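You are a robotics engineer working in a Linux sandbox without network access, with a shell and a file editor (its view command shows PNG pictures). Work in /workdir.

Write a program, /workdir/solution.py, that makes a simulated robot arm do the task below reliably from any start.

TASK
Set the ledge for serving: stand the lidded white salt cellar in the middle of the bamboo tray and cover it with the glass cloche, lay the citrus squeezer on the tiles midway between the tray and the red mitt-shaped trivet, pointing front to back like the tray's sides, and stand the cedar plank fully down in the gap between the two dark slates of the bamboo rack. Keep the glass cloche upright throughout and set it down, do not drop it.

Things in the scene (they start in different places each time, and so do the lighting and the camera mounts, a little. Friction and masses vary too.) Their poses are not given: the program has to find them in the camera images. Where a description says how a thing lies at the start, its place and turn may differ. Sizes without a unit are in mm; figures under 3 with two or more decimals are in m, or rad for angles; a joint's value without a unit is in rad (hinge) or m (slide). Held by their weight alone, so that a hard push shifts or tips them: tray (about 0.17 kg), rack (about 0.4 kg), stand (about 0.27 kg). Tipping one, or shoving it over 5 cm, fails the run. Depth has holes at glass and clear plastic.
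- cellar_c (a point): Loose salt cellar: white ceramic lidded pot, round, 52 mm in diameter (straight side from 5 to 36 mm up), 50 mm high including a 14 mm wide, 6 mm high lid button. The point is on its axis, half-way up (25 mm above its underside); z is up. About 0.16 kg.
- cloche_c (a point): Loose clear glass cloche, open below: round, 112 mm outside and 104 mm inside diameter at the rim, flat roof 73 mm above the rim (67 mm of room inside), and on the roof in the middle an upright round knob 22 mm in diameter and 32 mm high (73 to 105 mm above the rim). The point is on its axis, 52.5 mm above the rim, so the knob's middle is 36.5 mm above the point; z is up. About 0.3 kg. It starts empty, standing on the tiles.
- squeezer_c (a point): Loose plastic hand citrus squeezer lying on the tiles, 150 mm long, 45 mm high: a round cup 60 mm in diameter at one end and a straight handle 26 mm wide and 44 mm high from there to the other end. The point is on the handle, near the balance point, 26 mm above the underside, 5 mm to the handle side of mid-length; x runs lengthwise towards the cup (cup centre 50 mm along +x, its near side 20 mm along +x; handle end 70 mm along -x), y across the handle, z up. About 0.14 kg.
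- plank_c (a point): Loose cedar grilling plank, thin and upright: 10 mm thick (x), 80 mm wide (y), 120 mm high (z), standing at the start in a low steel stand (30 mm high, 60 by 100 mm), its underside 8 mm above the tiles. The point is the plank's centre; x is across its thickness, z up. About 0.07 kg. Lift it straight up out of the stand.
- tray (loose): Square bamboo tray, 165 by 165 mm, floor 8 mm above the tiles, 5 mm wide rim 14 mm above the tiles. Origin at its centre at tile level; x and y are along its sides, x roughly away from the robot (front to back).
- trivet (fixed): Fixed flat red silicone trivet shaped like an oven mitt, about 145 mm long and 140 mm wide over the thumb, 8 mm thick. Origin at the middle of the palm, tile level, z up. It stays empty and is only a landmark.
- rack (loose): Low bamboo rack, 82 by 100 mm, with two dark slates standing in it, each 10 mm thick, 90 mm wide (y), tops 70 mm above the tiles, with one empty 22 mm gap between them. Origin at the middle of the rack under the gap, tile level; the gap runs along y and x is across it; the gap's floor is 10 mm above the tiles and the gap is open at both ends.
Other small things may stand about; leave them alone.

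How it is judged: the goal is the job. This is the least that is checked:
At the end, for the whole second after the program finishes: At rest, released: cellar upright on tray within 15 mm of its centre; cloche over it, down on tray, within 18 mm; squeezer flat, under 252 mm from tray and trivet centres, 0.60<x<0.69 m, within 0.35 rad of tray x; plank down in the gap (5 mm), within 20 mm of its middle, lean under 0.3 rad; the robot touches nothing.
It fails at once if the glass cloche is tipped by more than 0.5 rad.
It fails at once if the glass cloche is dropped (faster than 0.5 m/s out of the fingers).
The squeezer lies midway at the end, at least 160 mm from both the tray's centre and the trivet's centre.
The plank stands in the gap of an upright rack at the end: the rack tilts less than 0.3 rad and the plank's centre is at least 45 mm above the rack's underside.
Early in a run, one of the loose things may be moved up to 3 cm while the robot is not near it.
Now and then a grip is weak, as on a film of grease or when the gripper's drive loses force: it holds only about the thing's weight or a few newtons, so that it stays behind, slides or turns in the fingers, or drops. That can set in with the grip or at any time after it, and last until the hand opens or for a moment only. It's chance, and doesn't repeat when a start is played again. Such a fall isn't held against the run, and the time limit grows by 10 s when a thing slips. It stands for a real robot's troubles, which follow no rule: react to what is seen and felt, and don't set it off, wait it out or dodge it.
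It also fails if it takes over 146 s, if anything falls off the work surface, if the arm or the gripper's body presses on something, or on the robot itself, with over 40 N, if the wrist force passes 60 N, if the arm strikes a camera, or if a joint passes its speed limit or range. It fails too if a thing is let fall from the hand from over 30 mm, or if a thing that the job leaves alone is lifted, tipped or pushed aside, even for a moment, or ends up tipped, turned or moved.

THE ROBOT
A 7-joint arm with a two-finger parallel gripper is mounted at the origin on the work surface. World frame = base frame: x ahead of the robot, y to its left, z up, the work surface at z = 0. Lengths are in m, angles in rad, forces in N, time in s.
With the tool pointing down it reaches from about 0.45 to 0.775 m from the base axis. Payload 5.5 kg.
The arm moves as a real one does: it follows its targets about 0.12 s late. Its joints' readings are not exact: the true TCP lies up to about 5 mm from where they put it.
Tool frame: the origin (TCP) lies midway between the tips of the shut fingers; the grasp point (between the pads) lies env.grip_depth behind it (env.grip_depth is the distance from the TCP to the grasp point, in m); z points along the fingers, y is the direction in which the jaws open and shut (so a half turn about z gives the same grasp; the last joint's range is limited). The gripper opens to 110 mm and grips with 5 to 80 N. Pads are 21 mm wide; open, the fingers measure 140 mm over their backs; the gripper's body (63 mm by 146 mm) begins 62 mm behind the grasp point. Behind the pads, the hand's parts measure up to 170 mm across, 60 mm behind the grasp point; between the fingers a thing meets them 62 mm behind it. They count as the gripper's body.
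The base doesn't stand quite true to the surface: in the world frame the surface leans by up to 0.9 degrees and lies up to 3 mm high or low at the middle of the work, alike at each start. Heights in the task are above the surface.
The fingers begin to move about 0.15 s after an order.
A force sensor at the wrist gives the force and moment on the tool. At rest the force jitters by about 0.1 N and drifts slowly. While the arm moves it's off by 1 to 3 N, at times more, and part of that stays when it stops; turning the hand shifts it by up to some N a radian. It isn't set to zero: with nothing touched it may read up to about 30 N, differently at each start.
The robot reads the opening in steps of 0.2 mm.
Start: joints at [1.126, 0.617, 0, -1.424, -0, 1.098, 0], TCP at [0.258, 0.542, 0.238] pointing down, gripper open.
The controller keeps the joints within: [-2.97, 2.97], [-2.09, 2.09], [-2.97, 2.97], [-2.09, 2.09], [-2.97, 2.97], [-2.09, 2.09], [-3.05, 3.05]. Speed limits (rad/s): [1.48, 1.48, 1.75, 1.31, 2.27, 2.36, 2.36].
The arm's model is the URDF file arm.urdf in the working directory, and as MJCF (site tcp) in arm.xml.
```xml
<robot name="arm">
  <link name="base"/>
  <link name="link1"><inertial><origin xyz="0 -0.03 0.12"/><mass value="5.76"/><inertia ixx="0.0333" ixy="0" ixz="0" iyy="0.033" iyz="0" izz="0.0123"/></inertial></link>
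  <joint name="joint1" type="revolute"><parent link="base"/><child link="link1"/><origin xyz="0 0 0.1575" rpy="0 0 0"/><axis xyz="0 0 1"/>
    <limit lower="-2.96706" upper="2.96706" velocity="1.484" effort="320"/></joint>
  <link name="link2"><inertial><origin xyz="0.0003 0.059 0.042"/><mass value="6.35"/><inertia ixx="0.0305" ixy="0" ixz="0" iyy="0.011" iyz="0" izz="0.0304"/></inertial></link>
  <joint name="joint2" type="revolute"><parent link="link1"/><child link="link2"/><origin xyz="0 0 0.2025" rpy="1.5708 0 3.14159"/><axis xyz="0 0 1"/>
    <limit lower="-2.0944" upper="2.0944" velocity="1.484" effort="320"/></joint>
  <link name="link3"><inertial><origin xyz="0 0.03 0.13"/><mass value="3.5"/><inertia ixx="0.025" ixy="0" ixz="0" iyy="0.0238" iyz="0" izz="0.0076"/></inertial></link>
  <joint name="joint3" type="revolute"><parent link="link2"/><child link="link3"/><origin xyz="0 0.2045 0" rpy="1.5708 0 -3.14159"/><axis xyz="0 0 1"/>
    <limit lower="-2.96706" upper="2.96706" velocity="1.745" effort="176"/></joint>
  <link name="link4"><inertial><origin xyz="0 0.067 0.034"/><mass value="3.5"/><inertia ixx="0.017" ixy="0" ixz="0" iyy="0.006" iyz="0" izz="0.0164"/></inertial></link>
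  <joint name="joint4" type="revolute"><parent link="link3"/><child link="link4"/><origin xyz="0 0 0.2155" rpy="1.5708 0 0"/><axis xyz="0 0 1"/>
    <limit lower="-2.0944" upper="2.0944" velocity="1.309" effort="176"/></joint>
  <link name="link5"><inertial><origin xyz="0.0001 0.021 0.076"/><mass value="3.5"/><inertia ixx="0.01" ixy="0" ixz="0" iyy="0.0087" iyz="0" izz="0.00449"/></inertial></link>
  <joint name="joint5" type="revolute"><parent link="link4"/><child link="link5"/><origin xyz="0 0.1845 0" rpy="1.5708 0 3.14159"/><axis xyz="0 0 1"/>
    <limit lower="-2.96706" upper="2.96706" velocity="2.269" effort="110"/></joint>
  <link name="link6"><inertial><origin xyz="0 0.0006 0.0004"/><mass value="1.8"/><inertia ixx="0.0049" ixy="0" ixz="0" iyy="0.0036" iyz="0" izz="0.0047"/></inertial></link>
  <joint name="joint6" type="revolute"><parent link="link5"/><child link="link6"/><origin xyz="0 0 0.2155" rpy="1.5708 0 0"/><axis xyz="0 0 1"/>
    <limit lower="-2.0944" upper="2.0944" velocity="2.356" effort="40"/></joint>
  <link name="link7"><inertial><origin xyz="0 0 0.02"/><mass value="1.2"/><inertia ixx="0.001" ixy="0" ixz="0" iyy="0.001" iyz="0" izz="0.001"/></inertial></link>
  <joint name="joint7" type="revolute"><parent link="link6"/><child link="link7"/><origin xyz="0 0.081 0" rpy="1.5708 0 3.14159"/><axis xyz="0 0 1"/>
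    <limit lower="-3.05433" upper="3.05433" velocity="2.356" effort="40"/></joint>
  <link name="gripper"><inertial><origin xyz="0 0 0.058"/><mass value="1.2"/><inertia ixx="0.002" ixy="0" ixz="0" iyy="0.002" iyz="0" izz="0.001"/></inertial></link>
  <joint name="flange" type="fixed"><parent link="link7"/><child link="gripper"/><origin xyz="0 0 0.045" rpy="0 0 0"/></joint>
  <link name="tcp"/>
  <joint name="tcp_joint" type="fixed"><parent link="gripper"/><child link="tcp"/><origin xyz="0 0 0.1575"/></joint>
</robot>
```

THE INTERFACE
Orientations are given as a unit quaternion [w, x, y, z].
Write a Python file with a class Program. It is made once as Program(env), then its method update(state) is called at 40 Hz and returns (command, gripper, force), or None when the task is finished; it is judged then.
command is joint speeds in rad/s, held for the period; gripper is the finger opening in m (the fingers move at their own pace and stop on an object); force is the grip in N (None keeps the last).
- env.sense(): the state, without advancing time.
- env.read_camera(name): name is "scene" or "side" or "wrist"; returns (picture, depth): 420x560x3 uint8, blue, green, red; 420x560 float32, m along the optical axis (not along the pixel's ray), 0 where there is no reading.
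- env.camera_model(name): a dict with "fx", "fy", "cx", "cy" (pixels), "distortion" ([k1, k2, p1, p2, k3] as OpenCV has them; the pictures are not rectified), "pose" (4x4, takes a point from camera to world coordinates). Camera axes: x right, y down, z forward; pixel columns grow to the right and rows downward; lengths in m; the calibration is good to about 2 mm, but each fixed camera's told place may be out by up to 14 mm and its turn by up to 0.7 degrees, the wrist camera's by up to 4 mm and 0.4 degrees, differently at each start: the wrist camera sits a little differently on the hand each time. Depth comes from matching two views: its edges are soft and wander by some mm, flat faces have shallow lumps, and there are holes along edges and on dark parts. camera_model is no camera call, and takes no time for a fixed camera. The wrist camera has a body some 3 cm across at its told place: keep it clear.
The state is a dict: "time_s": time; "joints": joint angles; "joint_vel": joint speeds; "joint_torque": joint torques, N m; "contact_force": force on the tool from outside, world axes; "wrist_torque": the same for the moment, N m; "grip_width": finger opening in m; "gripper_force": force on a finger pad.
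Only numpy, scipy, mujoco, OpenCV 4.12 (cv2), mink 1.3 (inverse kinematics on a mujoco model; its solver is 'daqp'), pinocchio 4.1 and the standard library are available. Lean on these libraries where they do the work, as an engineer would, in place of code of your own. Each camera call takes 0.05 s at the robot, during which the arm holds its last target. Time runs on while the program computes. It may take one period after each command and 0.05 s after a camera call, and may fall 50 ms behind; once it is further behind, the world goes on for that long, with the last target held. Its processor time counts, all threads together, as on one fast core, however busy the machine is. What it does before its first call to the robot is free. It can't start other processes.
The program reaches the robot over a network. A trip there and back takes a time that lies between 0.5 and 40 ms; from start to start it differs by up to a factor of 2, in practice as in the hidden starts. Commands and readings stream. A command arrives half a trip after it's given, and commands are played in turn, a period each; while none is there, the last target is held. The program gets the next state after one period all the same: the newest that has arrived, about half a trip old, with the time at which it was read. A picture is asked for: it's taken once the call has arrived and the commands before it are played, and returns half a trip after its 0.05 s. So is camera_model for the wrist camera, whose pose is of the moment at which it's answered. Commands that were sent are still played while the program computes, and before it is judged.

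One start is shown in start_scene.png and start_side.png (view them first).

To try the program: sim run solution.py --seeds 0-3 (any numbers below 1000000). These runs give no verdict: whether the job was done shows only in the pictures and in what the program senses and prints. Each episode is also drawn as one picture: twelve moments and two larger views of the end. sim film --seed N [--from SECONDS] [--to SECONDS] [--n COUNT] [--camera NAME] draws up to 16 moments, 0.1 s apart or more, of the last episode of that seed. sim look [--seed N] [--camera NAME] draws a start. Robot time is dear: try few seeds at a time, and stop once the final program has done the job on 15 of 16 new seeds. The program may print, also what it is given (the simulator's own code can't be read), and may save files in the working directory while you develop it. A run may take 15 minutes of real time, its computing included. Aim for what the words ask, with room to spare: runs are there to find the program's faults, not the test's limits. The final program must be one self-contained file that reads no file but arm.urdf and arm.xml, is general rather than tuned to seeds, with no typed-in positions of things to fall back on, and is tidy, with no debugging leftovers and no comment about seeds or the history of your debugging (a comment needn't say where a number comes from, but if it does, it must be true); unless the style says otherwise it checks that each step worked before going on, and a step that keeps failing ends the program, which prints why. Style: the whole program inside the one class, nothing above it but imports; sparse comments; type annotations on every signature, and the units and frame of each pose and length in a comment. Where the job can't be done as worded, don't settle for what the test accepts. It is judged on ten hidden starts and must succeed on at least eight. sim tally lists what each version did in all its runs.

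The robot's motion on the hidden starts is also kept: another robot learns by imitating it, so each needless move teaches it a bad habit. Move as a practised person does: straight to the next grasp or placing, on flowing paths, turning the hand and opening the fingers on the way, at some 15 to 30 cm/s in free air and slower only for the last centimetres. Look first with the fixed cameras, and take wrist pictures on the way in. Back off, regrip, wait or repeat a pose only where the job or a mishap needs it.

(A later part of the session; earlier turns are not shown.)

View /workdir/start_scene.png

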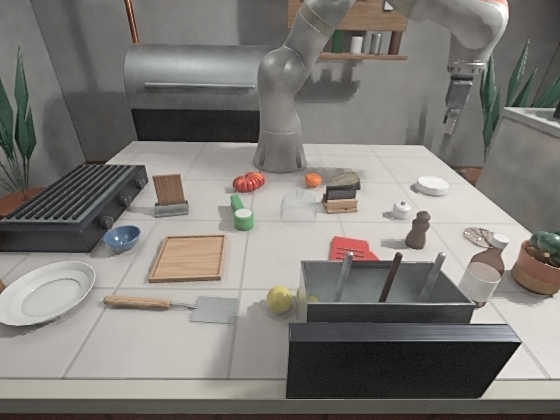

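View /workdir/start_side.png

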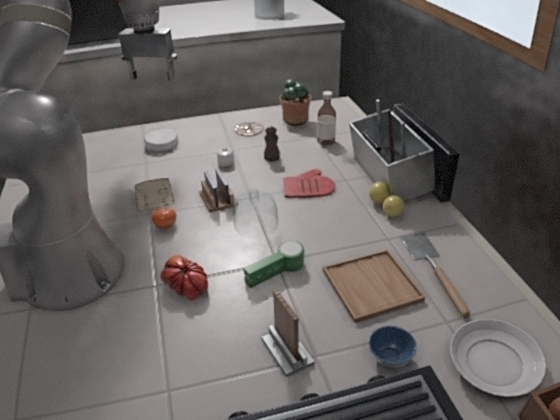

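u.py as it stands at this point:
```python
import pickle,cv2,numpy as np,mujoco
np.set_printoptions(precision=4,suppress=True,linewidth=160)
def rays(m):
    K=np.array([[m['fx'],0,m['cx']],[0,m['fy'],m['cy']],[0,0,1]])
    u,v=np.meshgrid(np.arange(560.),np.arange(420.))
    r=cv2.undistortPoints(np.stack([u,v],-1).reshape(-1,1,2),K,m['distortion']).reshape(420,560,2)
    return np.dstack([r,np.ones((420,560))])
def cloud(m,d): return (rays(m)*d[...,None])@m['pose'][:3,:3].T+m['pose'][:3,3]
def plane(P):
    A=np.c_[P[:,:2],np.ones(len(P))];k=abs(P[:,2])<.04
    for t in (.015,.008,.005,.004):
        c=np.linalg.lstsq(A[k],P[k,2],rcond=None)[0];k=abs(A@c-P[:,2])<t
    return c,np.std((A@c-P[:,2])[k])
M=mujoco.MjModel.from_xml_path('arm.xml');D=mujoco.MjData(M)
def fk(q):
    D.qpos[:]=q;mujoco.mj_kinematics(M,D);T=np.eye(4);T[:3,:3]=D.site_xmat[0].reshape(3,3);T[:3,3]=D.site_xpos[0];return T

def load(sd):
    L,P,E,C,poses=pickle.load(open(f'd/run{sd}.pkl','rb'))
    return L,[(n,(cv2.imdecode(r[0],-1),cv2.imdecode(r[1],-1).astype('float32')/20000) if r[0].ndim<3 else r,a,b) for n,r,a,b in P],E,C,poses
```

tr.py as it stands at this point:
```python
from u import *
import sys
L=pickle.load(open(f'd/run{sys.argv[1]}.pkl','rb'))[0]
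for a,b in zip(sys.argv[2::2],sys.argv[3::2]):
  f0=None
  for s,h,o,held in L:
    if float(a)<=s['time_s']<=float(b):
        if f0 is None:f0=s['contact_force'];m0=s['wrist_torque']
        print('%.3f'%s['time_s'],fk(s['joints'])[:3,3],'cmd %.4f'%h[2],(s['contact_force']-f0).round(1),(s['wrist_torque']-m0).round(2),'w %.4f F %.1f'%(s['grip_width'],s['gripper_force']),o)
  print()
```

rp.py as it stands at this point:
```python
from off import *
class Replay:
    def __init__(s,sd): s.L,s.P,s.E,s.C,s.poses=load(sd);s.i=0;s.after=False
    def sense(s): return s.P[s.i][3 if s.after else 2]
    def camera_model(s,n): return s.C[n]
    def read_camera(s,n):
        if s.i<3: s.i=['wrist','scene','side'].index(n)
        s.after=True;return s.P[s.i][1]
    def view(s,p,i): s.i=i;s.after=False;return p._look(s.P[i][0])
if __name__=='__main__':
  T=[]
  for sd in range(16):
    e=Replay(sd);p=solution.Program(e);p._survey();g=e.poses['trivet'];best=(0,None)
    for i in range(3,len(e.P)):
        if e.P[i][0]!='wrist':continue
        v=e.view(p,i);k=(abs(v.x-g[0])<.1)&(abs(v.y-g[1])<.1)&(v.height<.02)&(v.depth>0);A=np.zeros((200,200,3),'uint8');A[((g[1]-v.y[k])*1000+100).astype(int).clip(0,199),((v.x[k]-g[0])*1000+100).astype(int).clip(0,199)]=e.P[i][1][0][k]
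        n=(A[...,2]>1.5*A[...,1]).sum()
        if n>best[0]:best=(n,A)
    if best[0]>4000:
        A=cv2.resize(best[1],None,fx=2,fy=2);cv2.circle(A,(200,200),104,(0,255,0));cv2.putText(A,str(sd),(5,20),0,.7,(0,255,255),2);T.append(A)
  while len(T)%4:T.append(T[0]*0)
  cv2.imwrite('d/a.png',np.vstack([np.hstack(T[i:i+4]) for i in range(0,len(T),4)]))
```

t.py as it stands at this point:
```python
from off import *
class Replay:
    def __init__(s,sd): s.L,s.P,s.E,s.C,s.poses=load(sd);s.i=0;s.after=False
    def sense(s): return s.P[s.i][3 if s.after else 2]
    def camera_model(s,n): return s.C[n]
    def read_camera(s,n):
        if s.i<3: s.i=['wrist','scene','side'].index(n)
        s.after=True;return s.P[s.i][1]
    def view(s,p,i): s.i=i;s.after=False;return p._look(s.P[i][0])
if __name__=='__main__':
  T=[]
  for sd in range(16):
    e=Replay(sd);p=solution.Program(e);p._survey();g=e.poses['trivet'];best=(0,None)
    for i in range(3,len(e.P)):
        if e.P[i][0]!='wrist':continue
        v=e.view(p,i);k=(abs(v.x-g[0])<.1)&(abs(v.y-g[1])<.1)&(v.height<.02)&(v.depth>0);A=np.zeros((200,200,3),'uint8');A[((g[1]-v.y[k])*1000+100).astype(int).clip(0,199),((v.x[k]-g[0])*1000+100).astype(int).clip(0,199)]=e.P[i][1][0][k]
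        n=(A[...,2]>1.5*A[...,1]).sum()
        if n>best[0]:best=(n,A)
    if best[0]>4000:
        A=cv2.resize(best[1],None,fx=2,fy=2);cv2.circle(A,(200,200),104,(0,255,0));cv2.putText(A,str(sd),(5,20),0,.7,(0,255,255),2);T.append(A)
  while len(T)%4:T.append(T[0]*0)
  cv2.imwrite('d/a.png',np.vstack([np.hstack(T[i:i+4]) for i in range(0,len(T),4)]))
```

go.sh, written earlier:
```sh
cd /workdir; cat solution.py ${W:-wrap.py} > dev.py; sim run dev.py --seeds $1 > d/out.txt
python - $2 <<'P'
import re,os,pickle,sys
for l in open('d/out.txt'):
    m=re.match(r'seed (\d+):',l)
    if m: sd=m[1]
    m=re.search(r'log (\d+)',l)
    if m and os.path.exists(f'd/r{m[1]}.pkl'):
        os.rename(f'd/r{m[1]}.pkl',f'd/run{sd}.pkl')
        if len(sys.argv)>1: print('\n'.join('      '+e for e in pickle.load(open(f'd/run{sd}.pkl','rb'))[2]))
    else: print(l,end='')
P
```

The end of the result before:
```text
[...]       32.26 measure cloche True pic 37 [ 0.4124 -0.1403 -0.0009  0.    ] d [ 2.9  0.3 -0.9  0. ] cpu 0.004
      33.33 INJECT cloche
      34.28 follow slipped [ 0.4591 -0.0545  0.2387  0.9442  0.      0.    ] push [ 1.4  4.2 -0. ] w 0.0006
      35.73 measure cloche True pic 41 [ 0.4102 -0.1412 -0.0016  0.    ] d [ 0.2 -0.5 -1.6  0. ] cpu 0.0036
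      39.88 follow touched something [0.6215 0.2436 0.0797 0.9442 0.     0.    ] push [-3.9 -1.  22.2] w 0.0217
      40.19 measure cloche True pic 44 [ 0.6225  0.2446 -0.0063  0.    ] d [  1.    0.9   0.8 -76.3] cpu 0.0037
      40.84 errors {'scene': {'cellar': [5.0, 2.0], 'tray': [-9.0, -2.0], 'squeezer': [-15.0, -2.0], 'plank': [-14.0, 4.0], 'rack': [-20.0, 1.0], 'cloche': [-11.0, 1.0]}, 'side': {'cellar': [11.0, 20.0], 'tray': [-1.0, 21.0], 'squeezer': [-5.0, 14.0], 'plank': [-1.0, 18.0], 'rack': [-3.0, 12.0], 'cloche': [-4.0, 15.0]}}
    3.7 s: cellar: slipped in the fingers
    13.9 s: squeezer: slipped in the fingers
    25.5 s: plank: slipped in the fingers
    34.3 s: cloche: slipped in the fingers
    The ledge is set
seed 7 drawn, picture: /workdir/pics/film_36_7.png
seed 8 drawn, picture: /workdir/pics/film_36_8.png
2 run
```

```bash
cd /workdir; echo '{"cellar":[0.7,0.3],"squeezer":[0.8,0.3],"plank":[0.8,0.3],"cloche":[0.2,0.2]}' > d/plan.json; W=inj.py bash go.sh 2-4 v | grep -v -E "follow arrived|errors"
```

```text
seed 2: ran (51.6 s, 0.93 s of it while the program computed)
  peaks (forces smoothed over 0.04 s; joint_speed as a share of its limit): {'wrist_N': 15.87, 'joint_speed': 0.85}
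  printed:
      1.45 measure cellar True pic 3 [ 0.4223  0.3645 -0.0066  0.    ] d [  7.6 -15.5  -6.6   0. ] cpu 0.0033
      2.42 REVIEW moved cloche [0.0093 0.0272 0.     0.    ]
      3.27 INJECT cellar
      3.88 follow slipped [0.5972 0.2126 0.1124 0.926  0.     0.    ] push [ 1.6 -0.6  1.3] w 0.0117
      5.21 measure cellar True pic 7 [ 0.6594  0.2465 -0.0068  0.    ] d [ 1.6 -0.3 -6.8  0. ] cpu 0.004
      6.95 measure tray True pic 10 [ 0.6005  0.2145 -0.0049 -0.1283] d [-6.4 10.2 -4.9 -3.9] cpu 0.0158
      8.20 follow touched something [0.6004 0.2144 0.012  0.926  0.     0.    ] push [-2.4 -0.8 13.5] w 0.0558
      8.52 measure cellar True pic 11 [ 0.6005  0.2168 -0.0055 -0.1283] d [ 0.1  2.4 -0.6  0. ] cpu 0.0
      9.66 measure cloche True pic 12 [ 0.4197  0.2186 -0.0039  0.    ] d [-2.3 -4.  -3.9  0. ] cpu 0.0039
      10.98 INJECT cloche
      11.53 follow slipped [0.5107 0.2165 0.1635 0.926  0.     0.    ] push [ 5.5 -0.1 -0.1] w 0.0006
      12.94 measure cloche True pic 16 [ 0.4188  0.2266 -0.0042  0.    ] d [-0.9 -0.6 -4.2  0. ] cpu 0.004
      16.04 follow touched something [0.6004 0.2144 0.0815 0.926  0.     0.    ] push [-3.5 -1.4 20.7] w 0.0217
      16.36 measure cloche True pic 19 [ 0.6015  0.2155 -0.0055  0.    ] d [  1.    1.   -0.6 128.3] cpu 0.004
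      18.65 measure squeezer True pic 20 [ 3.892e-01 -2.129e-01 -2.000e-04 -2.874e-01] d [ -0.5   5.8  -0.2 -41.5] cpu 0.0239
      20.52 INJECT squeezer
      21.18 follow slipped [ 0.5643 -0.0282  0.175  -0.1624  0.      0.    ] push [ 1.6  3.  -0.8] w 0.001
      23.37 measure squeezer True pic 26 [ 5.2800e-01 -1.7570e-01 -7.0000e-04  1.2536e+00] d [-3.1  4.9 -0.7  1.6] cpu 0.024
      27.13 follow touched something [ 0.612   0.0222  0.0118 -0.1283  0.      0.    ] push [-3.7  1.9 18.6] w 0.026
      27.44 measure squeezer True pic 29 [ 0.6106  0.0233 -0.0034 -0.1405] d [ -1.4   1.1  -0.3 -12.2] cpu 0.02
      29.20 measure plank True pic 30 [ 0.4933 -0.0514 -0.0021 -0.4337] d [-0.2 10.2 -2.1 29.5] cpu 0.008
      31.14 INJECT plank
      31.79 follow slipped [ 0.4054 -0.3082  0.225  -1.7238  0.      0.    ] push [-0.3 -3.1  0.5] w 0.0004
      33.26 measure rack True pic 34 [ 0.3862 -0.336   0.0015 -0.0576] d [-8.5  3.2  1.5 61.5] cpu 0.0079
      38.48 follow touched something [ 0.4794 -0.249   0.0219  2.1861 -0.8566  0.0238] push [-2.7 -1.9  2.6] w 0.0797
      44.17 follow touched something [ 0.3902 -0.3362  0.1039 -0.0576  0.7208  0.    ] push [ 0.7  3.2 15.8] w 0.0799
      44.48 measure plank True pic 40 [ 0.4045 -0.339   0.0025 -0.5476] d [  18.3   -3.1    1.  -490. ] cpu 0.008
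      46.86 measure rack True pic 43 [ 0.3845 -0.3367  0.0013 -0.013 ] d [-1.8 -0.7 -0.2 44.6] cpu 0.004
    3.9 s: cellar: slipped in the fingers
    11.5 s: cloche: slipped in the fingers
    21.2 s: squeezer: slipped in the fingers
    31.8 s: plank: slipped in the fingers
    38.5 s: plank: touched something short of its place
    44.5 s: plank: left 19 mm from its place or askew
    Stopping: the plank is not to be seen in a pose that the hand can take it from
seed 3: ran (27.9 s, 1.0 s of it while the program computed)
  peaks (forces smoothed over 0.04 s; joint_speed as a share of its limit): {'wrist_N': 15.4, 'joint_speed': 0.6}
  printed:
      2.78 measure cellar True pic 3 [ 0.4687 -0.0367 -0.003   0.    ] d [-0.3 -3.6 -3.   0. ] cpu 0.004
      4.61 INJECT cellar
      5.08 measure tray True pic 6 [ 0.5975 -0.2118 -0.0021  0.0223] d [-9.1  3.5 -2.1 -0.2] cpu 0.0192
      5.22 follow slipped [ 0.599  -0.2061  0.1107  0.926   0.      0.    ] push [ 1.1 -3.6  1.6] w 0.0084
      7.44 measure cellar True pic 11 [ 0.5773 -0.2104 -0.0012  0.    ] d [-0.   1.3 -1.2  0. ] cpu 0.0033
      9.78 measure tray True pic 14 [ 0.5977 -0.2112 -0.0024  0.0238] d [ 0.2  0.6 -0.3  1.5] cpu 0.0119
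      10.81 follow touched something [ 0.5976 -0.2111  0.0167  0.926   0.      0.    ] push [-3.4  1.4 19.3] w 0.0574
      11.12 measure cellar True pic 15 [ 0.6002 -0.2142 -0.0017  0.0238] d [ 2.6 -3.   0.7  0. ] cpu 0.0
      12.59 measure cloche True pic 16 [ 0.3628 -0.3439  0.0013  0.    ] d [-1.7  3.8  1.3  0. ] cpu 0.004
      13.85 INJECT cloche
      14.40 follow slipped [ 0.4035 -0.3209  0.2195  0.926   0.      0.    ] push [3.5 0.5 3.4] w 0.0006
      15.72 measure cloche True pic 20 [ 0.346  -0.3506  0.002   0.    ] d [1.  0.4 2.  0. ] cpu 0.004
      19.07 follow touched something [ 0.5975 -0.2111  0.0896  0.926   0.      0.    ] push [-2.6  1.1 20.4] w 0.0217
      19.39 measure cloche True pic 23 [ 0.597  -0.2115 -0.0016  0.    ] d [ -0.7  -0.3   0.8 -23.8] cpu 0.004
      20.38 measure plank True pic 24 [ 4.423e-01 -1.969e-01 -2.000e-04 -3.176e-01] d [ -0.    4.5  -0.2 103.7] cpu 0.008
      22.31 INJECT plank
      22.96 follow slipped [0.4567 0.0823 0.2172 1.4846 0.     0.    ] push [-0.5  2.5  1.1] w 0.0004
      24.75 measure rack True pic 29 [ 0.4558  0.1695 -0.0043 -0.0403] d [ -5.7  -6.1  -4.3 -31.4] cpu 0.008
    5.2 s: cellar: slipped in the fingers
    14.4 s: cloche: slipped in the fingers
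    23.0 s: plank: slipped in the fingers
    Stopping: the plank is not to be seen in a pose that the hand can take it from
seed 4: ran (28.62 s, 0.72 s of it while the program computed)
  peaks (forces smoothed over 0.04 s; joint_speed as a share of its limit): {'wrist_N': 13.04, 'joint_speed': 0.75}
  printed:
      2.74 measure cellar True pic 3 [ 0.4577 -0.024  -0.0027  0.    ] d [ 1.   1.6 -2.7  0. ] cpu 0.0038
      4.58 INJECT cellar
      5.25 follow slipped [0.6371 0.1712 0.1178 0.7618 0.     0.    ] push [ 3.2  1.2 -0.5] w 0.0029
      8.37 measure cellar True pic 12 [ 0.5545  0.152  -0.004   0.    ] d [ 3.2 -6.4 -4.   0. ] cpu 0.0
      11.96 measure cellar True pic 21 [ 0.552   0.1543 -0.0052  0.    ] d [ 1.2 -2.7 -5.2  0. ] cpu 0.0
      14.82 measure tray True pic 24 [ 0.6784  0.2127 -0.0072 -0.1205] d [ 2.2 -1.1 -7.2 -8.3] cpu 0.012
      15.75 follow touched something [0.6782 0.2127 0.0134 0.5618 0.     0.    ] push [-3.4 -1.1 18.1] w 0.056
      16.07 measure cellar True pic 25 [ 0.6821  0.2161 -0.0068 -0.1205] d [3.7 3.4 0.4 0. ] cpu 0.004
      19.08 measure plank True pic 26 [ 0.3758 -0.4003  0.0011 -0.2386] d [  2.7  19.9   1.1 143. ] cpu 0.0041
      21.07 INJECT plank
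      21.74 follow slipped [ 0.4291 -0.1235  0.2333  1.4941  0.      0.    ] push [-0.4  3.1 -2.1] w 0.0004
      24.42 measure rack True pic 31 [ 0.4827  0.1985 -0.0051 -0.0766] d [  -9.3   -4.8   -5.1 -191.1] cpu 0.0096
    5.2 s: cellar: slipped in the fingers
    9.5 s: cellar: the fingers closed to 57 mm
    21.7 s: plank: slipped in the fingers
    Stopping: the plank is not to be seen in a pose that the hand can take it from
seed 2 drawn, picture: /workdir/pics/film_39_2.png
seed 3 drawn, picture: /workdir/pics/film_39_3.png
seed 4 drawn, picture: /workdir/pics/film_39_4.png
3 run
```

```bash
cd /workdir; cat > pm.py <<'E'
from u import *
import sys
T=[]
for a in sys.argv[1:]:
    sd,I=a.split(':');P=load(sd)[1]
    for i in map(int,I.split(',')): T.append(cv2.putText(P[i][1][0].copy(),'s%s %d t=%.1f'%(sd,i,P[i][2]['time_s']),(5,20),0,.7,(0,255,255),2))
while len(T)%4:T.append(T[0]*0)
cv2.imwrite('d/a.png',cv2.resize(np.vstack([np.hstack(T[i:i+4]) for i in range(0,len(T),4)]),None,fx=.8,fy=.8,interpolation=3))
E
python pm.py 2:7,11,35,37,39,40,43,44 3:11,15,28,30 4:12,25,30,32; sim film --seed 2 --from 36 --to 45 --n 16 --camera side
```

View /workdir/d/a.png

```text
picture: /workdir/pics/part_1_2.png
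```

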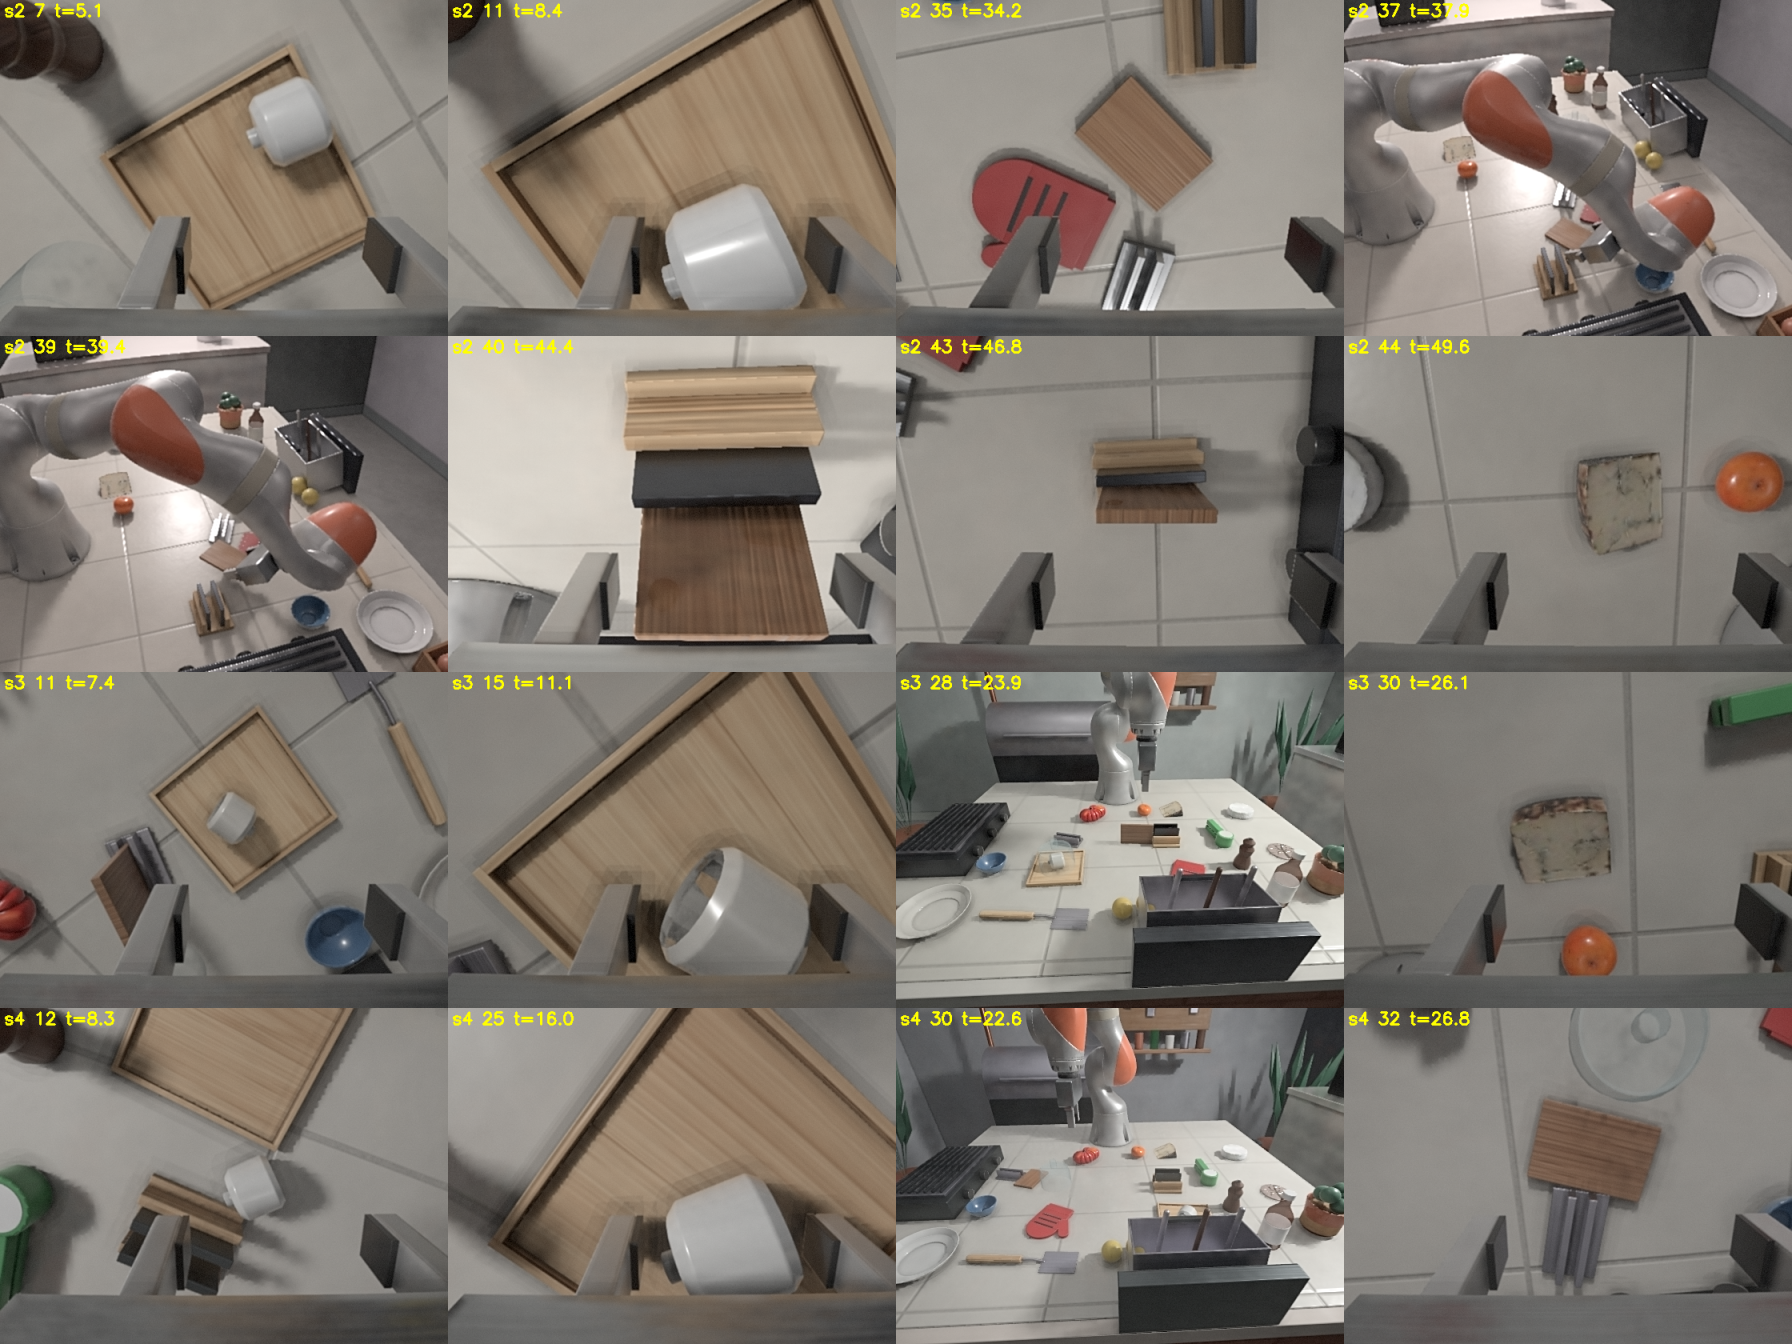

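```bash
cd /workdir; python tr.py 2 37.6 38.5 | cut -c1-110; cat > t.py <<'E'
from rp import *
from scipy.optimize import least_squares
from scipy.spatial import KDTree
prof=np.array([[0,0],[0,.021],[.005,.026],[.036,.0245],[.043,.017],[.044,.007],[.05,.007],[.05,0]])
dense=np.vstack([np.linspace(a,b,60) for a,b in zip(prof,prof[1:])]);tree=KDTree(dense)
T=[]
for sd,i,xy in ((2,3,(.4223,.3645)),(2,7,(.6594,.2465)),(2,11,(.6,.217)),(3,11,(.577,-.21)),(3,15,(.6,-.214)),(4,12,(.5545,.152)),(4,21,(.552,.154)),(4,25,(.682,.216)),(7,14,(.646,-.217))):
    e=Replay(sd);p=solution.Program(e);p._survey();v=e.view(p,i)
    k=(np.hypot(v.x-xy[0],v.y-xy[1])<.036)&(v.height>.02)&(v.height<.07)&(v.depth>0)&(v.shade>.7);P=np.c_[v.x[k],v.y[k],v.height[k]];P=P[::1+len(P)//600]
    def loc(q):
        a=np.array([np.cos(q[3])*np.cos(q[4]),np.sin(q[3])*np.cos(q[4]),np.sin(q[4])]);d=P-q[:3];t=d@a;return np.c_[t+.022,np.linalg.norm(np.cross(d,a),axis=1)]
    t=time.time();top=np.percentile(P[:,2],90)
    R=[least_squares(lambda q:tree.query(loc(q))[0],[*xy,top-.025,y,el],x_scale=[.01]*3+[.3]*2,loss='soft_l1',f_scale=.002,max_nfev=25) for y,el in [(y,0) for y in np.arange(8)*np.pi/4]+[(0,1.5)]]
    R.sort(key=lambda r:r.cost);print(sd,i,round(time.time()-t,2),[(round(r.cost*1e6),*(r.x[3:]).round(2).tolist()) for r in R[:7]],R[0].x[:3])
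    A=np.zeros((420,560,3),'uint8')
    for a,b in loc(R[0].x):cv2.circle(A,(int(a*8000+60),int(400-b*8000)),1,(255,255,255))
    cv2.polylines(A,[(prof*[8000,-8000]+[60,400]).astype('int32')],False,(0,0,255))
    q=R[0].x;a=np.array([np.cos(q[3])*np.cos(q[4]),np.sin(q[3])*np.cos(q[4]),np.sin(q[4])]);im=e.P[i][1][0].copy()
    uv=[p._intrinsics(e.C['wrist'])@(v.pose[:3,:3].T@(x-v.pose[:3,3])) for x in (q[:3],q[:3]+.05*a)];cv2.arrowedLine(im,*[tuple((u[:2]/u[2]).astype(int)) for u in uv],(0,255,0),2)
    T.append(cv2.resize(np.hstack([im,A]),None,fx=.55,fy=.55,interpolation=3))
cv2.imwrite('d/a.png',np.vstack([np.hstack(T[i:i+3]) for i in range(0,9,3)]))
E
python t.py
```

View /workdir/d/a.png

```text
37.617 [ 0.4795 -0.2491  0.0353] cmd 0.0164 [0. 0. 0.] [0. 0. 0.] w 0.1050 F 0.0 0.105
37.642 [ 0.4795 -0.2491  0.0314] cmd 0.0143 [-0.5 -0.6 -0.6] [-0.    0.01  0.  ] w 0.1050 F 0.0 0.105
37.667 [ 0.4795 -0.2491  0.0279] cmd 0.0126 [-0.7 -0.4 -0.5] [ 0.    0.   -0.01] w 0.1050 F 0.0 0.105
37.692 [ 0.4795 -0.2491  0.0247] cmd 0.0111 [-1.6 -1.2 -1. ] [-0.01  0.    0.01] w 0.1050 F 0.0 0.105
37.717 [ 0.4795 -0.2491  0.0219] cmd 0.0100 [-0.9 -0.8 -1.7] [-0.01  0.01  0.02] w 0.1050 F 0.0 0.105
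37.742 [ 0.4795 -0.2491  0.0192] cmd 0.0093 [-0.4 -0.4 -2.2] [-0.01  0.02  0.02] w 0.1050 F 0.0 0.105
37.767 [ 0.4794 -0.249   0.017 ] cmd 0.0088 [-0.3  1.2  8.7] [ 0.8   0.92 -0.17] w 0.1050 F 3.4 0.105
37.792 [ 0.4795 -0.249   0.0152] cmd 0.0085 [2.9 0.2 6. ] [ 0.58  0.64 -0.28] w 0.1050 F 2.6 0.105
37.817 [ 0.4795 -0.249   0.0136] cmd 0.0085 [ 1.7 -0.1  3.8] [ 0.43  0.45 -0.16] w 0.1050 F 1.7 0.0
37.842 [ 0.4795 -0.249   0.0122] cmd 0.0085 [ 1.7 -0.4  4. ] [ 0.39  0.44 -0.17] w 0.1050 F 1.7 0.0
37.983 [ 0.4795 -0.249   0.0092] cmd 0.0085 [1.7 0.2 2.1] [ 0.55 -0.22 -0.33] w 0.1043 F 1.3 0.0
38.008 [ 0.4796 -0.2489  0.009 ] cmd 0.0085 [5.2 3.5 7.5] [ 1.69 -0.5  -1.04] w 0.1002 F 3.6 0.0
38.033 [ 0.4797 -0.2488  0.009 ] cmd 0.0085 [5.2 3.6 7.3] [ 1.7  -0.48 -1.04] w 0.0935 F 3.6 0.0
38.058 [ 0.4798 -0.2488  0.0089] cmd 0.0085 [5.3 4.1 7.3] [ 1.68 -0.44 -1.04] w 0.0851 F 3.6 0.0
38.083 [ 0.4799 -0.2488  0.0089] cmd 0.0085 [5.9 3.7 7.2] [ 1.68 -0.45 -1.05] w 0.0797 F 18.5 0.0
38.108 [ 0.4799 -0.2488  0.0089] cmd 0.0085 [5.  3.  7.9] [ 1.72 -0.34 -0.97] w 0.0797 F 18.5 0.0
38.133 [ 0.4799 -0.2488  0.0089] cmd 0.0090 [5.  3.4 8.2] [ 1.75 -0.33 -0.98] w 0.0797 F 18.5 0.0
38.158 [ 0.4799 -0.2488  0.0089] cmd 0.0100 [5.2 3.4 8.3] [ 1.77 -0.33 -0.99] w 0.0797 F 18.5 0.0
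38.183 [ 0.4799 -0.2488  0.0089] cmd 0.0115 [5.2 3.2 6.6] [ 1.58 -0.44 -0.99] w 0.0797 F 18.4 0.0
38.208 [ 0.4799 -0.2488  0.009 ] cmd 0.0135 [3.7 2.7 3.9] [ 1.05 -0.36 -0.72] w 0.0797 F 18.0 0.0
38.233 [ 0.4798 -0.2488  0.0093] cmd 0.0160 [ 0.1 -0.9 -0.6] [ 0.05 -0.11 -0.09] w 0.0797 F 18.0 0.0
38.258 [ 0.4796 -0.2489  0.0097] cmd 0.0190 [-0.9 -1.4 -2.3] [-0.18 -0.09  0.04] w 0.0797 F 18.0 0.0
38.283 [ 0.4795 -0.249   0.0106] cmd 0.0225 [-1.6 -1.7 -3. ] [-0.18 -0.1   0.01] w 0.0797 F 18.0 0.0
38.308 [ 0.4794 -0.249   0.0119] cmd 0.0265 [-1.8 -0.8 -2.9] [-0.17 -0.1   0.01] w 0.0797 F 18.0 0.0
38.333 [ 0.4794 -0.249   0.0137] cmd 0.0310 [-0.9 -0.4 -1.7] [-0.17 -0.11 -0.  ] w 0.0797 F 18.0 0.0
38.358 [ 0.4794 -0.249   0.0159] cmd 0.0360 [-0.1 -0.  -1.8] [-0.16 -0.12 -0.  ] w 0.0797 F 18.0 0.0
38.383 [ 0.4794 -0.249   0.0187] cmd 0.0415 [-0.3 -0.5 -2.1] [-0.16 -0.11  0.01] w 0.0797 F 18.0 0.0
38.408 [ 0.4794 -0.249   0.0219] cmd 0.0349 [-0.5 -1.  -3.1] [-0.16 -0.11  0.01] w 0.0797 F 18.0 0.0
38.433 [ 0.4794 -0.249   0.0256] cmd 0.0284 [-0.1 -0.7 -2.6] [-0.11 -0.05  0.02] w 0.0797 F 18.0 0.0
38.458 [ 0.4795 -0.2491  0.029 ] cmd 0.0219 [-0.1 -0.7  4.2] [0.17 0.14 0.01] w 0.0797 F 18.0 0.0
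38.483 [ 0.4798 -0.2493  0.0311] cmd 0.0219 [ 0.  -0.4  6.2] [0.25 0.2  0.01] w 0.0797 F 18.0 0.0

2 3 0.33 [(356, 0.37, 1.59), (769, 1.7, -0.02), (777, 5.6, 0.2), (777, 2.17, 0.02), (791, 4.95, 0.22), (829, 3.3, 0.13), (833, 0.02, 0.11)] [0.4222 0.3643 0.0224]
2 7 0.39 [(185, 2.93, 0.04), (185, 2.93, 0.04), (220, 3.0, 0.07), (346, 6.08, 0.07), (347, -0.18, 0.07), (673, 1.07, 1.48), (830, 1.14, 0.32)] [0.6582 0.2461 0.0345]
2 11 0.36 [(238, 2.92, 0.1), (238, 2.92, 0.1), (358, 6.1, -0.0), (358, -0.17, -0.01), (685, 3.31, 0.35), (758, 1.1, 1.33), (869, 1.63, 0.09)] [0.5984 0.2154 0.027 ]
3 11 0.35 [(156, 5.0, 0.03), (156, 5.01, 0.03), (257, 1.84, 0.06), (257, 1.84, 0.06), (697, -0.13, 1.48), (791, 0.41, 0.02), (798, 0.24, 0.09)] [ 0.5772 -0.212   0.0344]
3 15 0.4 [(343, 5.07, 0.05), (343, 5.08, 0.04), (451, 1.89, 0.05), (451, 1.89, 0.05), (956, -2.04, 1.29), (1054, 0.74, 0.14), (1061, 0.15, 0.08)] [ 0.5996 -0.213   0.0343]
4 12 0.35 [(179, 2.34, 0.05), (179, 2.34, 0.04), (179, 2.34, 0.04), (384, 5.52, 0.05), (384, 5.52, 0.05), (384, -0.77, 0.06), (805, 0.62, 1.48)] [0.5531 0.1516 0.0262]
4 21 0.36 [(199, 2.38, 0.05), (199, 2.37, 0.05), (199, 2.39, 0.05), (468, 5.52, 0.07), (469, 5.51, 0.07), (470, -0.73, 0.07), (710, 0.32, 1.67)] [0.5514 0.1544 0.026 ]
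4 25 0.38 [(183, 2.5, 0.09), (183, 2.51, 0.09), (220, 5.7, 0.01), (220, 5.7, 0.01), (220, -0.58, 0.01), (696, 0.73, 1.33), (830, 1.27, 0.08)] [0.6798 0.2162 0.0263]
7 14 0.37 [(480, -1.85, 1.53), (928, 4.85, 0.15), (931, 4.93, 0.18), (958, 0.64, -0.09), (964, 0.33, -0.1), (989, 1.49, -0.03), (1000, 3.92, 0.22)] [ 0.6464 -0.216   0.023 ]
```

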